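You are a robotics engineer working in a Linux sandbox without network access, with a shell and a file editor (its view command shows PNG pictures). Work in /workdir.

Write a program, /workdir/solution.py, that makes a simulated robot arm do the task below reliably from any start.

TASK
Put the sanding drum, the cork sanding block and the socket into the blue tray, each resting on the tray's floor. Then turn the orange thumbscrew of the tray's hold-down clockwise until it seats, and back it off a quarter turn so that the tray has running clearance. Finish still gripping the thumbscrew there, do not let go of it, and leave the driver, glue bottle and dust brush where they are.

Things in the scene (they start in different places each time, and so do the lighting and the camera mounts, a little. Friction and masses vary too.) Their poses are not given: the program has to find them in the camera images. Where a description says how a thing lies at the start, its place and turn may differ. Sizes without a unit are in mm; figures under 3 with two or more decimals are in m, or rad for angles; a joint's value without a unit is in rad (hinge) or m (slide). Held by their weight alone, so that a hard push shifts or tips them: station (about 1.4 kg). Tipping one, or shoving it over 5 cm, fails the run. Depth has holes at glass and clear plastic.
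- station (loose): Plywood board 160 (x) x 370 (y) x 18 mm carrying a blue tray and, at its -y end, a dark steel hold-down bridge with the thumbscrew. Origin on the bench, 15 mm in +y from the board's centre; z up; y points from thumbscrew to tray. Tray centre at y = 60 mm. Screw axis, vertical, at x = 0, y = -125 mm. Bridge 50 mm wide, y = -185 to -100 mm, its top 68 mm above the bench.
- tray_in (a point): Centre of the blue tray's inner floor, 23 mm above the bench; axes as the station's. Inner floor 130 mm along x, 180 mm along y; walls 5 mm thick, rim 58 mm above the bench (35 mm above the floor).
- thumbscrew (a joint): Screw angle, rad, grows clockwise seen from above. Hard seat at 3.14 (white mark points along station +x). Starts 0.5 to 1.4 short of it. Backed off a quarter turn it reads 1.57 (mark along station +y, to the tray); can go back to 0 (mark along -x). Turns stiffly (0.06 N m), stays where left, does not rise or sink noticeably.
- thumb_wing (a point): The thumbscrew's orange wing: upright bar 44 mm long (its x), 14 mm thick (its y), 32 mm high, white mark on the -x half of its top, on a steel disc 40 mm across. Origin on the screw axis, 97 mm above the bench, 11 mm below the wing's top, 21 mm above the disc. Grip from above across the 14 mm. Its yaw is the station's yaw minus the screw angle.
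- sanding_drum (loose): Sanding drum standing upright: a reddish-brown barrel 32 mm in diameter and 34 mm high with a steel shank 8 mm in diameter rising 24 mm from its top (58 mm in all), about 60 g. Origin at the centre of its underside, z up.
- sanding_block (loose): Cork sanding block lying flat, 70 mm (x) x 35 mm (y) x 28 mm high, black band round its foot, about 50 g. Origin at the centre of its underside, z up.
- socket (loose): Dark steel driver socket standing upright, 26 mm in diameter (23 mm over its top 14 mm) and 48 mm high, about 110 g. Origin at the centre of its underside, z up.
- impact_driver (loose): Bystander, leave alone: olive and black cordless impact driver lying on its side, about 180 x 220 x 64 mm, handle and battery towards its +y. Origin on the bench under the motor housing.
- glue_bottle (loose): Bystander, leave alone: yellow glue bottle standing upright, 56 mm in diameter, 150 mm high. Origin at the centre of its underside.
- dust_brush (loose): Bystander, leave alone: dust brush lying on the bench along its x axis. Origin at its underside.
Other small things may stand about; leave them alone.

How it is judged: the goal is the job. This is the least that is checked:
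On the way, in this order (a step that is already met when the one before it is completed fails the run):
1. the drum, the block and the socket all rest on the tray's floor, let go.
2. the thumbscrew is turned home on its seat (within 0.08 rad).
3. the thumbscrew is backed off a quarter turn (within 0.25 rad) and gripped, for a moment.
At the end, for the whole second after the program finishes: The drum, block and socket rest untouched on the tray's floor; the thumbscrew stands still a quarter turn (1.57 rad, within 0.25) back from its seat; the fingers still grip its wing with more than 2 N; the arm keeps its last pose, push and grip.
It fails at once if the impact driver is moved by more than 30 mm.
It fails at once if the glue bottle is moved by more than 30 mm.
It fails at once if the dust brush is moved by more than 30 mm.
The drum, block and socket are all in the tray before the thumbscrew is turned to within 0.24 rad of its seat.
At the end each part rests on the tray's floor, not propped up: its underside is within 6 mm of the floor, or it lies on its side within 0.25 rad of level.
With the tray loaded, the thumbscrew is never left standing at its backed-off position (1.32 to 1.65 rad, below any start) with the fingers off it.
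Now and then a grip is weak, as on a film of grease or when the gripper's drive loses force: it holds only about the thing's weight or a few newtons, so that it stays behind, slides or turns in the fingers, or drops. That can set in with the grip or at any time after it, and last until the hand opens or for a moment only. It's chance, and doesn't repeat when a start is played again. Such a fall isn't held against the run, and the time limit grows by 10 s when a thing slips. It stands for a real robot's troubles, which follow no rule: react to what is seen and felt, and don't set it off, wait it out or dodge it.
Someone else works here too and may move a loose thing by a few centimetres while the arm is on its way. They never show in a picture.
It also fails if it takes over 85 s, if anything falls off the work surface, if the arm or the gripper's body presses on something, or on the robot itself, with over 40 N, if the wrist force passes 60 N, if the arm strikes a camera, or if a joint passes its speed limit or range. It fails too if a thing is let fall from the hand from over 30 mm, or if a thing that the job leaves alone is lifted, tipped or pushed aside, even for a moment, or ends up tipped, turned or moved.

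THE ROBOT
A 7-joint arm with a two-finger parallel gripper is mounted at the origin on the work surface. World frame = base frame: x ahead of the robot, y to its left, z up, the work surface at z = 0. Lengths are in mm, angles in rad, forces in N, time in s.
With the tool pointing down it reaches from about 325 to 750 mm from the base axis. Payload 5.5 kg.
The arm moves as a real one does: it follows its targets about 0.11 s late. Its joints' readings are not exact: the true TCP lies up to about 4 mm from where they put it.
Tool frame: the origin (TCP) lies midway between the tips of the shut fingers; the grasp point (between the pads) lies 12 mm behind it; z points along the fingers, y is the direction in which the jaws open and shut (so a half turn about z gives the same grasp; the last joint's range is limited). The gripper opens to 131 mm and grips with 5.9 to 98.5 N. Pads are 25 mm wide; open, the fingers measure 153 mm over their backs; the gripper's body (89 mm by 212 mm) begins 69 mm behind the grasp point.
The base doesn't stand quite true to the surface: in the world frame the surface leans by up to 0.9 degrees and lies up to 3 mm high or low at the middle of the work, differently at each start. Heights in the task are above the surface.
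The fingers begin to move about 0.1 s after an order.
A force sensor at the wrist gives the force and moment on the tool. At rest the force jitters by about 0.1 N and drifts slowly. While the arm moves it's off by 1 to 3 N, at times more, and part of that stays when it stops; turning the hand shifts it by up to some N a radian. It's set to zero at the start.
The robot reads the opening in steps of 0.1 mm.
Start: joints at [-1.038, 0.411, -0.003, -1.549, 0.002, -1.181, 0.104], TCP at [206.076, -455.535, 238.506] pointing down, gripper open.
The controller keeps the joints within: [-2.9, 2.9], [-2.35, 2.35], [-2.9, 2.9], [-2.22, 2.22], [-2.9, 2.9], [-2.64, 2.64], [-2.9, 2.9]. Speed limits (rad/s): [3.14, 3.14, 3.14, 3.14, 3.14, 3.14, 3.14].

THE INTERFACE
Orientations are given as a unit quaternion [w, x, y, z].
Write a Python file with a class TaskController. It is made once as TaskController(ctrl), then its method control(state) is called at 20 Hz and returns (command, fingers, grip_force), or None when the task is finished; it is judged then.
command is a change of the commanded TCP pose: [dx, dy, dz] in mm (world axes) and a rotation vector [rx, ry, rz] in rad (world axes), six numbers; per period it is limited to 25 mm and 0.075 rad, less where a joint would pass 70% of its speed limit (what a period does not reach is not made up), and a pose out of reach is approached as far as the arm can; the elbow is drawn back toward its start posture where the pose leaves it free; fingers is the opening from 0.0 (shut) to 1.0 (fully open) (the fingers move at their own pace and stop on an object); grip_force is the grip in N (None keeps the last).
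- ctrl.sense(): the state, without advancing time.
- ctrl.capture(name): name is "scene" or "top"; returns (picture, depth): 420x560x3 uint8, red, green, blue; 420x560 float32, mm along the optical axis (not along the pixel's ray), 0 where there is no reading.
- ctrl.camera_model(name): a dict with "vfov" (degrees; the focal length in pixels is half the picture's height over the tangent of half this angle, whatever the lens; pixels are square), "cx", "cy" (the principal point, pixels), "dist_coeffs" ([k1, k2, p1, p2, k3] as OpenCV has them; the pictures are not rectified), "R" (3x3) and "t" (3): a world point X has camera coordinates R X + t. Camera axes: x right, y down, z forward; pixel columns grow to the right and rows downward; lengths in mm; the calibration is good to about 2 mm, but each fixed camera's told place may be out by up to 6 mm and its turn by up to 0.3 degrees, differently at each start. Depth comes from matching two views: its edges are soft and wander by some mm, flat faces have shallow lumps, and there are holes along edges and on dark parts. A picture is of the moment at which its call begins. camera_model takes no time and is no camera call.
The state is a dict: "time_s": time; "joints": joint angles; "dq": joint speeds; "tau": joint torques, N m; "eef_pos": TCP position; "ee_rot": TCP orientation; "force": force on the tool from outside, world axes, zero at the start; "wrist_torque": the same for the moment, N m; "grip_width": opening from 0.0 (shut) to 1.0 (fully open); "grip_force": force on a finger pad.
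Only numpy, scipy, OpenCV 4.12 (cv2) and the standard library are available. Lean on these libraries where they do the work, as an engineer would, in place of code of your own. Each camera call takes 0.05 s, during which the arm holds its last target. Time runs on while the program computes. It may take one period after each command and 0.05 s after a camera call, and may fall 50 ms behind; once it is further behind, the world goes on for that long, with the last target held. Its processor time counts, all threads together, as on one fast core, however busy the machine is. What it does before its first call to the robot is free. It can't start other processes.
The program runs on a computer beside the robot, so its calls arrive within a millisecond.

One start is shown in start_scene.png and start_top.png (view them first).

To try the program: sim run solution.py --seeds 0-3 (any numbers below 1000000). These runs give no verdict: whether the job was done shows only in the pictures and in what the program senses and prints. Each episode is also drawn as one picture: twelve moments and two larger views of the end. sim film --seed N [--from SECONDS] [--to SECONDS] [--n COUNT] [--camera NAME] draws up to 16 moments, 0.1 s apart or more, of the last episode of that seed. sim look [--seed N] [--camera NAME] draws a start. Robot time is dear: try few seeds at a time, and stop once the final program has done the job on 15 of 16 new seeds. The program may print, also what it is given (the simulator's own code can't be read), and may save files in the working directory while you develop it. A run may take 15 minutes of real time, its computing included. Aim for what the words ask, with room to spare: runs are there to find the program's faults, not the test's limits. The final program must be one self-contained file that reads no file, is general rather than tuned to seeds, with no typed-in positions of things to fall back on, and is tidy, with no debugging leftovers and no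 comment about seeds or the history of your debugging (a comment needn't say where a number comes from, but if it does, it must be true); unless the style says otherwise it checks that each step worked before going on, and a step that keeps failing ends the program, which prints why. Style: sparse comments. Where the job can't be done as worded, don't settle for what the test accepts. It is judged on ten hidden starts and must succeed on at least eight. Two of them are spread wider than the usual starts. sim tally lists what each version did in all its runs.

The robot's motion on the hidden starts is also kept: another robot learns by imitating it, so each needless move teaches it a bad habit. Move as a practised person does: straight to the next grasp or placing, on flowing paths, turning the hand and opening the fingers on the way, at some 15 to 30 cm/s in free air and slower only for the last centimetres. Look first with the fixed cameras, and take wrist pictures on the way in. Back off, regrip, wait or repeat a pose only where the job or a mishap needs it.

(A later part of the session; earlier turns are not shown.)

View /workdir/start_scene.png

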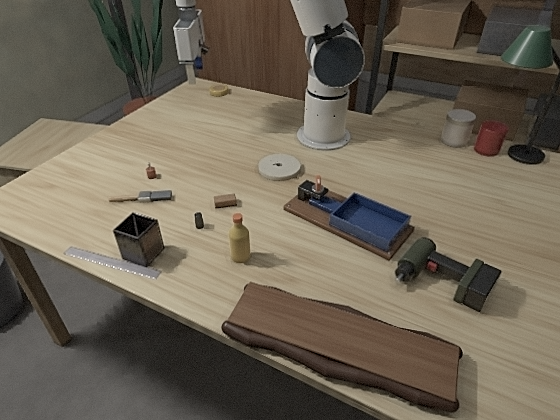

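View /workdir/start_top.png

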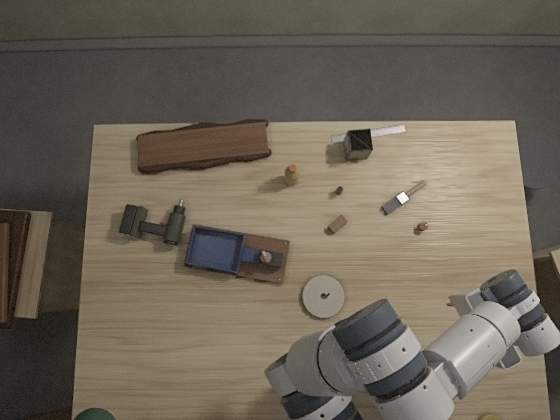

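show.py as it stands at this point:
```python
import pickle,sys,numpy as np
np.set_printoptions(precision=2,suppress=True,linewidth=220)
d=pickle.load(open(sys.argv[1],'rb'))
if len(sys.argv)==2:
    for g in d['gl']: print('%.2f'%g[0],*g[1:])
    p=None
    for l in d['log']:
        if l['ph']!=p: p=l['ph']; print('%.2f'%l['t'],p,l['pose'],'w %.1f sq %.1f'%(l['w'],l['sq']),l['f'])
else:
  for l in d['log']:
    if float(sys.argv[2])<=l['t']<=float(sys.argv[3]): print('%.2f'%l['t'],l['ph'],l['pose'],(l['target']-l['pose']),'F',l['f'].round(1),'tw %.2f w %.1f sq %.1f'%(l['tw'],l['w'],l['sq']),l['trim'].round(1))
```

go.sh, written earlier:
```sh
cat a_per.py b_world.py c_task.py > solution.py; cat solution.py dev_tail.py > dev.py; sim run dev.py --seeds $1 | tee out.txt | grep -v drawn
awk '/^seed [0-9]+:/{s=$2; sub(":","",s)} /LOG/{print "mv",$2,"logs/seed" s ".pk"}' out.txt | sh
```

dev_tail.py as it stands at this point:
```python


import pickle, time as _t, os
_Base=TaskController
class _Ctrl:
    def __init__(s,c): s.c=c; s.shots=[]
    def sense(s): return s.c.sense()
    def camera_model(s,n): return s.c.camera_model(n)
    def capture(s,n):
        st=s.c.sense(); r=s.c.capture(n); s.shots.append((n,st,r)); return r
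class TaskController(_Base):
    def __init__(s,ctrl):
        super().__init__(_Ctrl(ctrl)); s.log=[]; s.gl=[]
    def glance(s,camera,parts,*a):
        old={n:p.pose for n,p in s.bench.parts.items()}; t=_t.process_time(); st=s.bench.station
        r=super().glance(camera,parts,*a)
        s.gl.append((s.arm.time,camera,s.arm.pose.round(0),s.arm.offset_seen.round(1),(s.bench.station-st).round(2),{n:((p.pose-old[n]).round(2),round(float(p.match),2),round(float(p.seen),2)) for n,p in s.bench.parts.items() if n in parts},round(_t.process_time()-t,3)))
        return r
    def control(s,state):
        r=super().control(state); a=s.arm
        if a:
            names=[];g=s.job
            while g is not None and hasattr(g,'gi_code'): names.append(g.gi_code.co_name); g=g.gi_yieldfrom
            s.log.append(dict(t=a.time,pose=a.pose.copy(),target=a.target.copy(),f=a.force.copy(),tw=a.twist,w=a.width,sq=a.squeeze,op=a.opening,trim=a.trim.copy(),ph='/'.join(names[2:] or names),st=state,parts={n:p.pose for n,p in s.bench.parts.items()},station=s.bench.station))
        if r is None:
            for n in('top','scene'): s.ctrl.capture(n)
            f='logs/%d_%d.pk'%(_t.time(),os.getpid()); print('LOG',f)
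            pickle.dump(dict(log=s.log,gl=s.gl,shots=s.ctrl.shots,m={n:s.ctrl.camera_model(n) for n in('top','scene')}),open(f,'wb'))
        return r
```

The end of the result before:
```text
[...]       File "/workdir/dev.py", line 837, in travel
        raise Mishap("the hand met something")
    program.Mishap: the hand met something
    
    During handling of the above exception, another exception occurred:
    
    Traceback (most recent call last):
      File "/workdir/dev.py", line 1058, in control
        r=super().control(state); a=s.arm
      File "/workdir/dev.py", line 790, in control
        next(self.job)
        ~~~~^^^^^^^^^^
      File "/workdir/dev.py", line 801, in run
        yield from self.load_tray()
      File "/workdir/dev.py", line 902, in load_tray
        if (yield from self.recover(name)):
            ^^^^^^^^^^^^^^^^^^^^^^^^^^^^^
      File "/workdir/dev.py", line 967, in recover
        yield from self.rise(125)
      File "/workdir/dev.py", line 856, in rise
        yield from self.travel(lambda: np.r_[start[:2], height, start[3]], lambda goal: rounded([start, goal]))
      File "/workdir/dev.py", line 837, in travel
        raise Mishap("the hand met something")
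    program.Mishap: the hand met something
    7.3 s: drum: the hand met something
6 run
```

```bash
cd /workdir; wc -l a_per.py b_world.py c_task.py; sim film --seed 7 --from 6.0 --to 7.6 --n 16; for s in 2 3; do python3 show.py logs/seed$s.pk | cut -c1-330| head -14; done; python3 show.py logs/seed2.pk 3.8 4;python3 show.py logs/seed3.pk 1.2 1.4; python3 - <<'E'
import pickle
for s in (2,3): print(pickle.load(open(f'logs/seed{s}.pk','rb'))['log'][0]['parts'])
E
```

```text
  396 a_per.py
  313 b_world.py
  329 c_task.py
 1038 total
picture: /workdir/pics/part_0_7.png
1.45 scene [ 378. -418.  141.   -1.] [ 1.8  3.6 -5.1] [0. 0. 0. 0.] {'block': (array([-0.08,  0.17,  0.  ,  0.  ]), 0.95, 1.0), 'drum': (array([0.06, 0.43, 0.  , 0.  ]), 0.87, 1.0), 'socket': (array([0.74, 0.44, 0.  , 0.  ]), 0.9, 1.0)} 0.026
1.90 scene [ 471. -399.   81.   -1.] [-0.9  4.5 -5. ] [0. 0. 0. 0.] {'block': (array([0.25, 0.2 , 0.  , 0.  ]), 0.9, 1.0), 'drum': (array([ 0.07, -0.13,  0.  ,  0.  ]), 0.91, 1.0), 'socket': (array([0.58, 0.14, 0.  , 0.  ]), 0.9, 1.0)} 0.03
5.65 scene [622. 208. 118.  -0.] [-0.9  3.7 -4. ] [0. 0. 0. 0.] {} 0.014
8.40 scene [630.  69. 128.  -0.] [-1.3  3.2 -3.1] [0. 0. 0. 0.] {'drum': (array([16.54, -9.6 ,  0.  ,  0.  ]), 0.9, 1.0), 'socket': (array([0., 0., 0., 0.]), 0.77, 0.75)} 0.023
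8.90 scene [632. -49.  82.  -0.] [-1.7  3.4 -2.8] [0. 0. 0. 0.] {'drum': (array([-0.,  0.,  0.,  0.]), 0.87, 1.0), 'socket': (array([0., 0., 0., 0.]), 0.77, 0.75)} 0.019
11.25 scene [605. 163. 135.  -0.] [-1.5  3.2 -2.6] [0. 0. 0. 0.] {} 0.014
14.25 scene [514.  31. 123.  -0.] [-1.5  3.  -2. ] [0. 0. 0. 0.] {'socket': (array([-0.24, -0.15,  0.  ,  0.  ]), 0.87, 1.0)} 0.016
14.70 scene [474. -75.  87.  -0.] [-1.2  3.9 -2.6] [0. 0. 0. 0.] {'socket': (array([-0.25, -0.15,  0.  ,  0.  ]), 0.86, 1.0)} 0.016
17.25 scene [613. 160. 131.  -0.] [-1.   3.4 -2.4] [0. 0. 0. 0.] {} 0.013
19.95 scene [608. 141. 131.   1.] [-0.5  2.5 -2.2] [0. 0. 0. 0.] {} 0.014
20.30 scene [588. 101. 139.   1.] [-0.9  2.8 -2. ] [0. 0. 0. 0.] {} 0.011
0.35 pick/travel [ 208.01 -451.18  251.8    -1.15] w 131.0 sq 0.0 [-0.02 -0.22 -0.03]
2.45 pick/close/wait [ 490.89 -397.2    13.63   -0.52] w 67.0 sq 0.0 [-0.4  -0.27 -0.71]
2.60 pick/close [ 490.66 -397.74   10.42   -0.51] w 62.0 sq 0.0 [ 0.12 -0.14  0.45]
2.06 scene [ 441. -200.  118.   -1.] [1.9 2.4 0.7] [0. 0. 0. 0.] {'block': (array([-0.15,  0.29,  0.  ,  0.  ]), 0.93, 1.0), 'drum': (array([-13.76,  20.55,   0.  ,   0.  ]), 0.84, 1.0), 'socket': (array([0., 0., 0., 0.]), 0.9, 1.0)} 0.032
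2.51 scene [ 516. -121.   77.   -1.] [2.  2.3 2.1] [0. 0. 0. 0.] {'block': (array([0., 0., 0., 0.]), 0.93, 1.0), 'drum': (array([-0.25, -0.2 ,  0.  ,  0.  ]), 0.91, 1.0), 'socket': (array([0., 0., 0., 0.]), 0.87, 1.0)} 0.031
5.21 scene [541. 222. 114.  -0.] [2.1 0.7 2.2] [0. 0. 0. 0.] {} 0.014
8.81 scene [ 533. -240.  102.    0.] [1.9 1.3 2.2] [0. 0. 0. 0.] {'drum': (array([-0.25, -0.2 ,  0.  ,  0.  ]), 0.92, 1.0), 'socket': (array([0., 0., 0., 0.]), 0.85, 1.0)} 0.017
9.26 scene [ 531. -359.   81.    0.] [2.3 1.6 2.2] [0. 0. 0. 0.] {'drum': (array([-0.25, -0.2 ,  0.  ,  0.  ]), 0.89, 1.0), 'socket': (array([0., 0., 0., 0.]), 0.88, 1.0)} 0.016
12.71 scene [521. 157. 131.   0.] [2.4 0.9 1.8] [0. 0. 0. 0.] {} 0.013
15.01 scene [464.  37.  92.   0.] [ 2.2 -0.1  2.4] [0. 0. 0. 0.] {'socket': (array([0., 0., 0., 0.]), 0.88, 1.0)} 0.016
15.46 scene [434. -77.  86.   0.] [2.2 0.3 2. ] [0. 0. 0. 0.] {'socket': (array([ 0.08, -0.16,  0.  ,  0.  ]), 0.86, 1.0)} 0.016
17.96 scene [544. 163. 132.   0.] [ 2.3 -0.1  1.8] [0. 0. 0. 0.] {} 0.014
20.16 scene [570. 176. 125.   0.] [ 2.6 -0.9  1.8] [0. 0. 0. 0.] {} 0.013
20.51 scene [561. 112. 137.   1.] [ 2.4 -1.   2.3] [0. 0. 0. 0.] {} 0.011
0.36 pick/travel [ 210.59 -453.84  243.     -1.15] w 131.0 sq 0.0 [-0.23 -0.28  0.11]
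3.01 pick/close/wait [ 529.91 -108.67   13.12   -0.56] w 67.0 sq 0.0 [-0.41 -0.42 -0.39]
3.16 pick/close [ 530.03 -108.95    8.1    -0.56] w 62.0 sq 0.0 [-0.17 -0.1   0.05]
3.80 place/travel [ 523.92 -249.94   77.28   -0.46] [ 7.9  39.3   8.4   0.01] F [0.3 1.  0.5] tw 0.00 w 34.8 sq 18.0 [-1.5 -2.6 -2.5]
3.85 place/travel [ 526.42 -237.78   80.01   -0.46] [ 8.07 39.51  8.53  0.01] F [-0.6  0.2  0.8] tw 0.00 w 34.8 sq 18.0 [-1.6 -2.8 -2.6]
3.90 place/travel [ 529.12 -225.66   82.77   -0.45] [ 8.03 39.75  8.63  0.01] F [-0.3  0.6 -0.2] tw 0.01 w 34.8 sq 18.0 [-1.7 -2.9 -2.7]
3.95 place/travel [ 532.1  -213.55   85.54   -0.45] [ 7.72 40.02  8.72  0.01] F [ 0.8  0.4 -0.3] tw -0.00 w 34.8 sq 18.0 [-1.8 -3.  -2.8]
4.00 place/travel [ 535.31 -201.42   88.32   -0.45] [ 7.18 40.25  8.8   0.01] F [ 0.6  1.  -0.7] tw 0.00 w 34.8 sq 18.0 [-2.  -3.1 -2.9]
1.21 pick/travel [ 307.59 -349.35  193.49   -0.97] [ 25.62  28.37 -15.55   0.05] F [-0.1 -0.5 -0.1] tw 0.00 w 67.0 sq 0.0 [-0.6 -0.5 -2.1]
1.26 pick/travel [ 315.8  -341.04  190.02   -0.96] [ 25.48  28.79 -16.36   0.05] F [-0.1 -1.   0.2] tw -0.00 w 67.0 sq 0.0 [-0.7 -0.5 -2.4]
1.31 pick/travel [ 324.07 -332.76  186.76   -0.94] [ 25.26  29.25 -17.38   0.05] F [ 0.2 -0.1  0.8] tw 0.00 w 67.0 sq 0.0 [-0.9 -0.4 -2.8]
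1.36 pick/travel [ 332.4  -324.42  183.1    -0.93] [ 24.99  29.64 -18.     0.05] F [-0.2 -1.1  1.7] tw -0.01 w 67.0 sq 0.0 [-1.  -0.3 -3.2]
{'block': array([ 491.89944264, -395.35030553,    0.        ,    2.62682429]), 'drum': array([620.69833945, -65.64782072,   0.        ,   0.        ]), 'socket': array([460.8314548 , -97.25585264,   0.        ,   0.        ])}
{'block': array([ 530.48887285, -107.24209489,    0.        ,    2.58185334]), 'drum': array([ 545.1351934 , -403.12728056,    0.        ,    0.        ]), 'socket': array([424.23057894, -98.82735251,   0.        ,   0.        ])}
```

View /workdir/pics/part_0_7.png

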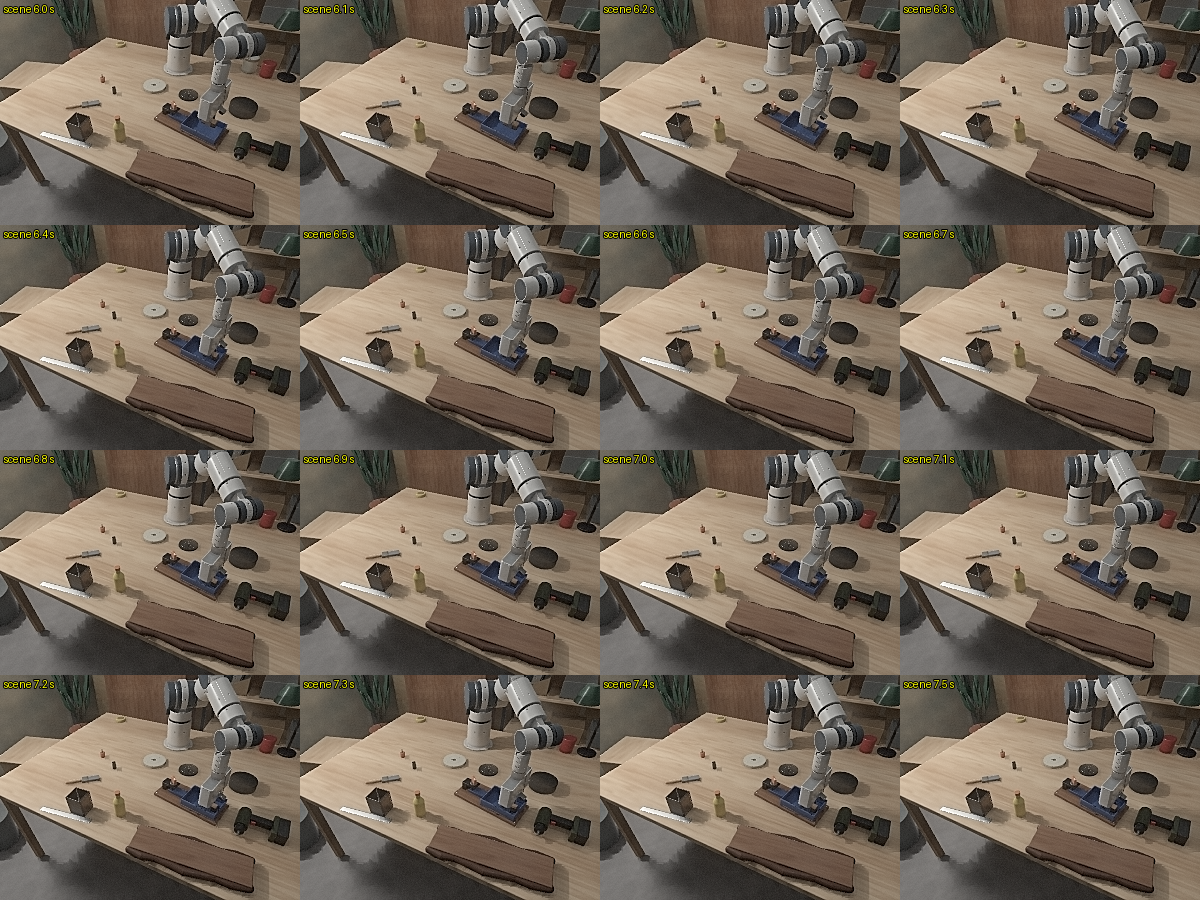

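```bash
cd /workdir; python3 - <<'E'
s=open('dev_tail.py').read()
s=s.replace("        r=super().control(state); a=s.arm\n","""        try: r=super().control(state)
        except Exception:
            import traceback; print(traceback.format_exc()[-700:]); r=None
        a=s.arm
""")
open('dev_tail.py','w').write(s)
E
sh go.sh 7-7 >/dev/null; python3 show.py logs/seed7.pk | cut -c1-200; python3 show.py logs/seed7.pk 6 8;  python3 show.py logs/seed6.pk 19 25 | awk 'NR%2'
```

```text
2.32 scene [ 520. -168.  115.   -1.] [-6.1  3.9  3.1] [0. 0. 0. 0.] {'block': (array([ 0.2 , -0.41,  0.  ,  0.  ]), 0.93, 0.96), 'drum': (array([-0.8 ,  1.66,  0.  ,  0.  ]), 0.84, 0.98), 'socket': (a
2.77 scene [604. -92.  77.  -1.] [-5.2  3.   3.2] [0. 0. 0. 0.] {'block': (array([-0.07,  0.14,  0.  ,  0.  ]), 0.96, 0.97), 'drum': (array([-0.48,  1.  ,  0.  ,  0.  ]), 0.85, 0.86), 'socket': (array
5.72 scene [575. 321. 115.  -2.] [-3.9  2.2  3.7] [0. 0. 0. 0.] {} 0.015
9.92 scene [ 414. -263.   97.   -2.] [-4.2  2.7  3.7] [0. 0. 0. 0.] {'drum': (array([ 0.08, -0.16,  0.  ,  0.  ]), 0.88, 1.0), 'socket': (array([-0., -0.,  0.,  0.]), 0.91, 1.0)} 0.018
10.37 scene [ 387. -378.   79.   -2.] [-5.   3.1  3.9] [0. 0. 0. 0.] {'drum': (array([ 0.08, -0.16,  0.  ,  0.  ]), 0.83, 0.99), 'socket': (array([ 0., -0.,  0.,  0.]), 0.86, 1.0)} 0.018
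14.52 scene [510. 268. 131.  -0.] [-4.2  2.1  4.4] [0. 0. 0. 0.] {} 0.01
17.87 scene [ 477. -105.  104.   -0.] [-4.1  2.1  3.8] [0. 0. 0. 0.] {'socket': (array([-0., -0.,  0.,  0.]), 0.74, 1.0)} 0.019
18.32 scene [ 465. -224.   83.   -0.] [-4.8  2.6  4.2] [0. 0. 0. 0.] {'socket': (array([-0., -0.,  0.,  0.]), 0.81, 1.0)} 0.022
21.62 scene [563. 248. 135.  -0.] [-4.3  2.1  4.5] [0. 0. 0. 0.] {} 0.015
23.72 scene [549. 254. 130.   0.] [-3.8  1.8  4.8] [0. 0. 0. 0.] {} 0.014
24.07 scene [529. 201. 137.   1.] [-3.6  1.4  4.8] [0. 0. 0. 0.] {} 0.015
0.37 pick/travel [ 206.36 -448.98  240.13   -1.15] w 131.0 sq 0.0 [-0.19  0.01  0.06]
3.32 pick/close/wait [622.12 -76.79  10.76  -1.4 ] w 67.0 sq 0.0 [-0.4   0.08 -0.69]
3.47 pick/close [621.08 -75.77   7.76  -1.39] w 62.0 sq 0.0 [-0.13 -0.1   0.72]
3.67 place/travel [620.21 -77.2    7.59  -1.4 ] w 34.8 sq 18.0 [-0.53  0.14  1.56]
6.52 place [563.58 408.71  31.91  -1.77] w 34.8 sq 18.0 [-0.33 -0.25 -0.94]
6.57 place/release [563.66 408.54  30.54  -1.77] w 34.8 sq 18.0 [-2.12 -0.92  4.1 ]
6.77 pick/travel [564.31 407.92  29.56  -1.77] w 45.7 sq 0.0 [-0.1  -0.54  0.29]
10.87 pick/close/wait [ 385.97 -395.86   13.39   -1.76] w 64.0 sq 0.0 [ 0.59  0.05 -0.4 ]
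11.02 pick/close [ 383.65 -396.32    8.13   -1.77] w 58.8 sq 0.0 [ 0.26  0.63 -0.24]
11.22 place/travel [ 383.14 -397.23    8.29   -1.77] w 31.5 sq 18.0 [ 0.13 -0.6  -0.02]
15.27 place [522.94 329.19  33.76  -0.19] w 31.5 sq 18.0 [ 0.02 -0.76 -1.11]
15.47 place/release [522.98 331.27  31.45  -0.19] w 31.5 sq 18.0 [-1.09 -0.73  3.6 ]
15.67 pick/travel [523.03 331.78  31.64  -0.2 ] w 42.4 sq 0.0 [-0.75 -0.72  0.42]
18.87 pick/close/wait [ 465.3  -243.81   13.32   -0.19] w 58.0 sq 0.0 [ 0.14  0.44 -0.2 ]
19.02 pick/close [ 465.03 -243.67   10.68   -0.19] w 52.9 sq 0.0 [0.24 0.23 0.02]
19.22 place/travel [ 463.86 -245.06   10.92   -0.19] w 25.4 sq 18.0 [ 0.56 -0.18 -0.41]
22.32 place [579.12 322.15  41.07  -0.2 ] w 25.4 sq 18.0 [1.02 0.02 0.14]
22.52 place/release [576.77 322.19  33.84  -0.2 ] w 25.4 sq 18.0 [-0.58 -1.09  9.67]
22.72 travel [575.91 322.07  32.83  -0.2 ] w 36.3 sq 0.0 [-0.32 -0.1   0.09]
24.52 wait [520.91 183.94  91.6    0.71] w 48.0 sq 0.0 [-0.08 -0.3  -1.67]
24.62 close/wait [520.32 183.1   86.15   0.72] w 48.0 sq 0.0 [ 0.05  0.25 -0.92]
24.77 close [518.67 184.06  86.03   0.72] w 42.9 sq 0.0 [-0.8   0.16 -0.2 ]
24.97 turn_home [521.02 186.33  87.38   0.71] w 13.9 sq 39.8 [-0.51  1.57 -1.38]
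26.42 turn_to [521.24 185.78  87.36  -0.21] w 13.9 sq 39.9 [ 0.69 -0.97 -2.42]
28.37 run [519.39 185.94  87.39   1.35] w 13.9 sq 39.9 [ 1.24  1.63 -6.72]
6.02 place/travel [566.5  394.46  90.83  -1.76] [ -1.31  13.37 -19.77  -0.01] F [-0.5  1.9  0.7] tw 0.00 w 34.8 sq 18.0 [-1.9  3.2 -7.8]
6.07 place/travel [564.56 401.83  85.15  -1.76] [  0.56   6.5  -20.29  -0.01] F [-0.   2.6  0.2] tw 0.00 w 34.8 sq 18.0 [-1.7  3.1 -7.6]
6.12 place/travel [563.43 405.25  78.34  -1.76] [  1.68   3.26 -18.98  -0.  ] F [-0.4 -0.   0.4] tw -0.00 w 34.8 sq 18.0 [-1.4  3.1 -7.4]
6.17 place/travel [563.6  406.74  70.42  -1.76] [  1.5    1.83 -16.55  -0.  ] F [ 0.1  0.8 -0.3] tw -0.00 w 34.8 sq 18.0 [-1.2  3.1 -7. ]
6.22 place/travel [564.56 406.95  63.25  -1.77] [  0.54   1.65 -14.89   0.  ] F [-0.1  0.  -1.3] tw -0.01 w 34.8 sq 18.0 [-1.2  3.3 -6.6]
6.27 place/travel [566.04 407.38  57.81  -1.77] [ -0.94   1.22 -14.95   0.  ] F [ 0.6 -0.8  0.6] tw -0.00 w 34.8 sq 18.0 [-1.3  3.4 -6.2]
6.32 place/travel [566.61 408.72  52.8   -1.77] [ -1.51  -0.12 -15.07   0.  ] F [ 0.8 -0.4  1. ] tw 0.00 w 34.8 sq 18.0 [-1.5  3.4 -5.9]
6.37 place/travel [565.83 409.82  47.11  -1.77] [ -0.74  -1.22 -12.99   0.  ] F [0.3 0.7 0.1] tw -0.00 w 34.8 sq 18.0 [-1.6  3.2 -5.5]
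6.42 place/travel [564.98 409.85  41.24  -1.77] [ 0.11 -1.25 -8.94  0.  ] F [ 0.  -0.2 -0.1] tw 0.00 w 34.8 sq 18.0 [-1.6  3.1 -5.1]
6.47 place/travel [564.29 409.25  35.92  -1.77] [ 0.8  -0.65 -3.83  0.  ] F [ 0.3 -0.  -0.6] tw -0.01 w 34.8 sq 18.0 [-1.5  3.  -4.7]
6.52 place [563.58 408.71  31.91  -1.77] [ 1.51 -0.11 -0.42 -0.  ] F [-0.3 -0.2 -0.9] tw 0.01 w 34.8 sq 18.0 [-1.3  3.  -4.3]
6.57 place/release [563.66 408.54  30.54  -1.77] [ 1.43  0.07  1.95 -0.  ] F [-2.1 -0.9  4.1] tw 0.04 w 34.8 sq 18.0 [-1.3  3.  -4.3]
6.62 place/release [564.59 408.62  30.64  -1.77] [ 0.51 -0.02  1.85  0.  ] F [ 1.  -0.1  2.5] tw 0.01 w 34.8 sq 18.0 [-1.3  3.  -4.3]
6.67 place/release [564.78 408.57  30.55  -1.77] [0.32 0.03 1.94 0.  ] F [-0.3  0.   3.5] tw 0.02 w 34.8 sq 18.0 [-1.3  3.  -4.3]
6.72 place/release [564.81 408.45  30.23  -1.77] [0.28 0.16 2.27 0.  ] F [0.4 0.2 0.9] tw 0.00 w 39.8 sq 0.0 [-1.3  3.  -4.3]
6.77 pick/travel [564.31 407.92  29.56  -1.77] [0.78 0.69 4.28 0.  ] F [-0.1 -0.5  0.3] tw 0.00 w 45.7 sq 0.0 [-1.3  3.  -4.3]
6.82 pick/travel [564.16 407.84  29.39  -1.77] [0.93 0.76 8.05 0.  ] F [ 0.1 -0.3  0.5] tw -0.01 w 47.7 sq 0.0 [-1.2  3.  -4. ]
6.87 pick/travel [564.27 407.94  29.42  -1.77] [ 0.82  0.65 13.87  0.  ] F [-0.1 -0.1  0.7] tw -0.00 w 48.4 sq 0.0 [-1.1  3.1 -3.6]
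6.92 pick/travel [563.94 407.86  29.36  -1.77] [ 1.14  0.66 22.04  0.  ] F [ 1.1  0.4 -0.3] tw -0.01 w 48.7 sq 0.0 [-0.9  3.2 -3.1]
6.97 pick/travel [561.76 406.49  30.73  -1.77] [ 3.22  1.62 31.    0.  ] F [-0.8 -0.4 -1.2] tw -0.00 w 48.8 sq 0.0 [-0.5  3.4 -2.6]
7.02 pick/travel [560.08 405.33  35.78  -1.77] [ 4.53  1.09 36.34  0.  ] F [-1.  -0.3 -1.4] tw -0.01 w 48.8 sq 0.0 [-0.1  3.8 -2.2]
7.07 pick/travel [560.29 405.46  44.91  -1.77] [ 3.47 -2.76 35.31  0.  ] F [-1.1 -0.2 -0.8] tw -0.00 w 48.8 sq 0.0 [ 0.4  4.2 -1.7]
7.12 pick/travel [561.98 406.11  56.8   -1.77] [ 0.44 -9.37 29.53  0.  ] F [-0.1  0.4  0.8] tw -0.00 w 48.8 sq 0.0 [ 0.8  4.4 -1.4]
7.17 pick/travel [563.71 405.61  68.58  -1.77] [ -3.3  -17.84  22.63   0.  ] F [0.6 0.8 1.6] tw -0.01 w 48.8 sq 0.0 [ 0.9  4.6 -1.4]
7.22 pick/travel [565.36 403.32  78.79  -1.77] [ -7.57 -27.2   16.25  -0.  ] F [ 0.8 -0.   1.2] tw 0.00 w 48.8 sq 0.0 [ 0.7  4.7 -1.5]
7.27 pick/travel [565.81 400.06  87.24  -1.76] [-10.79 -36.23  11.    -0.  ] F [2.8 1.9 2.6] tw 0.00 w 48.8 sq 0.0 [ 0.4  4.5 -1.8]
7.32 pick/travel [562.06 392.91  92.36  -1.76] [ -9.8  -41.4    8.96  -0.01] F [0.3 1.5 1.8] tw 0.00 w 48.8 sq 0.0 [ 0.3  4.2 -2.2]
7.37 pick/travel [558.2  382.62  95.48  -1.76] [ -8.72 -43.44   8.9   -0.01] F [-0.2  1.6 -0.6] tw -0.00 w 48.8 sq 0.0 [ 0.3  3.8 -2.4]
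7.42 pick/travel [555.53 369.72  98.81  -1.76] [ -8.82 -42.87   8.63  -0.01] F [-0.9 -0.9 -0.6] tw 0.00 w 54.0 sq 0.0 [ 0.4  3.6 -2.5]
7.47 pick/travel [553.41 356.1  102.26  -1.76] [ -9.47 -41.58   8.24  -0.01] F [ 0.5 -1.7 -0.2] tw -0.00 w 60.3 sq 0.0 [ 0.3  3.5 -2.8]
7.52 pick/travel [551.04 342.99 105.52  -1.76] [ -9.87 -40.79   8.04  -0.  ] F [-0.1 -0.8  0.2] tw -0.01 w 62.8 sq 0.0 [ 0.2  3.5 -3. ]
7.57 pick/travel [548.45 330.39 108.62  -1.76] [-10.06 -40.52   8.    -0.  ] F [ 0.4 -0.4  0.7] tw 0.01 w 63.6 sq 0.0 [ 0.1  3.5 -3.3]
7.62 pick/travel [545.75 318.01 111.6   -1.76] [-10.13 -40.46   8.08  -0.  ] F [ 0.6  0.3 -0.1] tw -0.01 w 63.9 sq 0.0 [ 0.   3.5 -3.5]
7.67 pick/travel [542.92 305.69 114.45  -1.76] [-10.07 -40.47   8.28  -0.  ] F [ 0.   0.7 -0.9] tw -0.00 w 64.0 sq 0.0 [-0.1  3.5 -3.7]
7.72 pick/travel [540.12 293.42 117.35  -1.76] [-10.05 -40.56   8.3   -0.  ] F [ 0.5 -0.4 -0.6] tw 0.00 w 64.0 sq 0.0 [-0.2  3.6 -3.9]
7.77 pick/travel [537.3  281.14 120.21  -1.76] [-10.04 -40.74   7.84  -0.  ] F [ 0.5 -0.5  0.1] tw -0.00 w 64.0 sq 0.0 [-0.3  3.6 -4.1]
7.82 pick/travel [534.53 268.86 123.1   -1.76] [-10.1  -41.07   6.34  -0.01] F [ 0.6  0.1 -0.6] tw 0.00 w 64.0 sq 0.0 [-0.4  3.6 -4.3]
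7.87 pick/travel [531.84 256.57 125.86  -1.76] [-10.26 -41.45   4.05  -0.01] F [0.4 0.5 1. ] tw -0.00 w 64.0 sq 0.0 [-0.5  3.6 -4.4]
7.92 pick/travel [529.22 244.2  128.16  -1.76] [-10.49 -41.76   1.83  -0.01] F [-0.3 -0.2  0.7] tw 0.00 w 64.0 sq 0.0 [-0.7  3.6 -4.5]
7.97 pick/travel [526.56 231.74 129.69  -1.76] [-10.69 -42.     0.31  -0.01] F [-0.3 -0.6  1.6] tw -0.00 w 64.0 sq 0.0 [-0.8  3.6 -4.6]
19.01 close [524.72  35.61  87.23   0.93] [ 0.02 -0.07  0.77 -0.  ] F [-0.3  0.3  0.5] tw -0.05 w 22.6 sq 0.0 [-0.6  3.4 -2.6]
19.11 turn_home [524.83  35.85  87.42   0.93] [-0.09 -0.31  0.58 -0.01] F [-0.4  0.3  0.2] tw -0.04 w 13.9 sq 39.7 [-0.6  3.4 -2.6]
19.21 turn_home [524.82  35.83  87.43   0.93] [-0.07 -0.29  0.56 -0.07] F [-0.7  0.9 -1.8] tw 0.04 w 13.9 sq 39.7 [-0.6  3.4 -2.6]
19.31 turn_home [524.97  35.72  87.45   0.88] [-0.22 -0.18  0.41 -0.14] F [ 0.1  1.  -3.7] tw 0.04 w 13.9 sq 39.7 [-0.6  3.4 -2.6]
19.41 turn_home [525.19  35.52  87.45   0.8 ] [-0.45  0.01  0.3  -0.16] F [ 0.8 -0.2 -2.8] tw 0.05 w 13.9 sq 39.7 [-0.6  3.4 -2.6]
19.51 turn_home [525.45  35.23  87.44   0.7 ] [-0.7   0.31  0.24 -0.17] F [ 0.8 -1.1 -2.2] tw 0.05 w 13.9 sq 39.7 [-0.6  3.4 -2.6]
19.61 turn_home [525.71  34.92  87.44   0.59] [-0.92  0.56  0.24 -0.17] F [ 2.2 -2.8 -1.4] tw 0.06 w 13.9 sq 39.7 [-0.6  3.4 -2.6]
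19.71 turn_home [525.8   34.64  87.44   0.48] [-0.96  0.78  0.23 -0.17] F [ 2.2 -2.6 -1.3] tw 0.06 w 13.9 sq 39.7 [-0.6  3.4 -2.6]
19.81 turn_home [525.75  34.44  87.44   0.37] [-0.87  0.84  0.23 -0.17] F [ 2.3 -3.2 -1.8] tw 0.07 w 13.9 sq 39.7 [-0.6  3.4 -2.6]
19.91 turn_home [525.73  34.18  87.41   0.26] [-0.8   0.98  0.23 -0.17] F [ 2.  -3.2 -1.7] tw 0.07 w 13.9 sq 39.7 [-0.6  3.4 -2.6]
20.01 turn_home [525.72  33.91  87.4    0.15] [-0.77  1.1   0.24 -0.15] F [ 1.8 -3.9 -0. ] tw 0.08 w 13.9 sq 39.7 [-0.6  3.4 -2.6]
20.11 turn_home [525.75  33.57  87.41   0.05] [-0.79  1.28  0.23 -0.1 ] F [ 1.4 -4.3  0.3] tw 0.07 w 13.9 sq 39.7 [-0.6  3.4 -2.6]
20.21 turn_home [525.74  33.33  87.38  -0.01] [-0.77  1.32  0.27 -0.05] F [ 1.3 -4.5  1.7] tw 0.06 w 13.9 sq 39.7 [-0.6  3.4 -2.6]
20.31 turn_home [525.76  33.21  87.39  -0.04] [-0.79  1.26  0.26 -0.03] F [ 1.1 -4.2  1.1] tw 0.06 w 13.9 sq 39.7 [-0.6  3.4 -2.6]
20.41 turn_home [525.74  33.14  87.39  -0.06] [-0.76  1.11  0.26 -0.03] F [ 1.7 -4.7  0.5] tw 0.06 w 13.9 sq 39.7 [-0.6  3.4 -2.6]
20.51 turn_home [525.74  33.1   87.4   -0.08] [-0.75  0.93  0.25 -0.02] F [ 1.5 -4.9  0.5] tw 0.07 w 13.9 sq 39.7 [-0.6  3.4 -2.6]
20.61 turn_home [525.72  33.03  87.39  -0.09] [-0.72  0.73  0.26 -0.02] F [ 1.3 -5.3  0.6] tw 0.11 w 13.9 sq 39.7 [-0.6  3.4 -2.6]
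20.71 turn_to [525.59  33.32  87.4   -0.11] [-0.59  0.25  0.26 -0.01] F [ 0.4 -3.9  1.9] tw 0.41 w 13.9 sq 39.9 [-0.6  3.4 -2.6]
20.81 turn_to [525.39  33.5   87.36  -0.11] [-0.39 -0.03  0.45  0.06] F [-0.6 -2.7  4.2] tw 0.60 w 13.9 sq 40.0 [-0.6  3.4 -2.6]
20.91 turn_to [525.51  33.53  87.21  -0.09] [-0.81 -0.06  1.55  0.14] F [-7.1  1.2 25. ] tw -0.11 w 13.9 sq 39.9 [-0.6  3.4 -2.6]
21.01 turn_to [525.41  33.83  87.3   -0.  ] [-0.84 -0.35  2.38  0.17] F [-1.2  0.4 13.2] tw -0.11 w 13.9 sq 39.9 [-0.6  3.4 -2.6]
21.11 turn_to [525.34  34.23  87.4    0.1 ] [-0.73 -0.75  2.44  0.17] F [ 2.7 -0.1  1. ] tw -0.10 w 13.9 sq 39.9 [-0.6  3.4 -2.6]
21.21 turn_to [525.24  34.64  87.42   0.21] [-0.51 -1.15  2.3   0.18] F [ 3.3  1.7 -3.8] tw -0.12 w 13.9 sq 39.9 [-0.6  3.4 -2.6]
21.31 turn_to [525.16  35.01  87.42   0.32] [-0.33 -1.4   2.24  0.18] F [ 2.8  3.3 -1.6] tw -0.12 w 13.9 sq 39.9 [-0.6  3.4 -2.6]
21.41 turn_to [525.02  35.38  87.41   0.43] [-0.18 -1.6   2.25  0.18] F [1.4 3.9 1.2] tw -0.14 w 13.9 sq 39.9 [-0.6  3.4 -2.6]
21.51 turn_to [524.83  35.76  87.4    0.54] [ 0.01 -1.72  2.31  0.18] F [1.  5.  1.9] tw -0.14 w 13.9 sq 39.9 [-0.6  3.4 -2.6]
21.61 turn_to [524.59  36.11  87.39   0.65] [ 0.25 -1.86  2.4   0.18] F [0.1 4.7 2.6] tw -0.14 w 13.9 sq 39.9 [-0.6  3.4 -2.6]
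21.71 turn_to [524.33  36.44  87.39   0.76] [ 0.52 -1.88  2.49  0.18] F [-1.3  6.2  2.9] tw -0.16 w 13.9 sq 39.9 [-0.6  3.4 -2.6]
21.81 turn_to [524.04  36.74  87.4    0.87] [ 0.8  -1.87  2.62  0.18] F [-1.2  6.3  3.2] tw -0.16 w 13.9 sq 39.9 [-0.6  3.4 -2.6]
21.91 turn_to [523.77  36.94  87.4    0.98] [ 1.06 -1.76  2.7   0.18] F [-1.5  5.6  2.1] tw -0.14 w 13.9 sq 39.9 [-0.6  3.4 -2.6]
22.01 turn_to [523.73  36.77  87.4    1.09] [ 1.1  -1.35  2.69  0.18] F [-1.1  4.3  0.2] tw -0.14 w 13.9 sq 39.9 [-0.6  3.4 -2.6]
22.11 turn_to [523.5   36.83  87.42   1.2 ] [ 1.29 -1.28  2.68  0.17] F [-2.6  3.4  0.5] tw -0.16 w 13.9 sq 39.9 [-0.6  3.4 -2.6]
22.21 turn_to [523.38  36.77  87.4    1.3 ] [ 1.33 -1.11  2.7   0.14] F [-2.4  3.2  1.6] tw -0.15 w 13.9 sq 39.9 [-0.6  3.4 -2.6]
22.31 turn_to [523.34  36.67  87.42   1.39] [ 1.28 -0.93  2.69  0.07] F [-3.2  2.8  0.7] tw -0.14 w 13.9 sq 39.9 [-0.6  3.4 -2.6]
22.41 turn_to [523.34  36.64  87.42   1.44] [ 1.2  -0.85  2.68  0.03] F [-2.3  2.1  0.1] tw -0.13 w 13.9 sq 39.9 [-0.6  3.4 -2.6]
22.51 turn_to [523.3   36.66  87.43   1.46] [ 1.17 -0.87  2.67  0.01] F [-2.6  1.3  0.5] tw -0.12 w 13.9 sq 39.9 [-0.6  3.4 -2.6]
22.61 turn_to [523.28  36.49  87.49   1.46] [ 1.19 -0.66  2.33  0.  ] F [ 0.8  2.4 -7.5] tw -0.11 w 13.9 sq 39.9 [-0.6  3.4 -2.6]
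```

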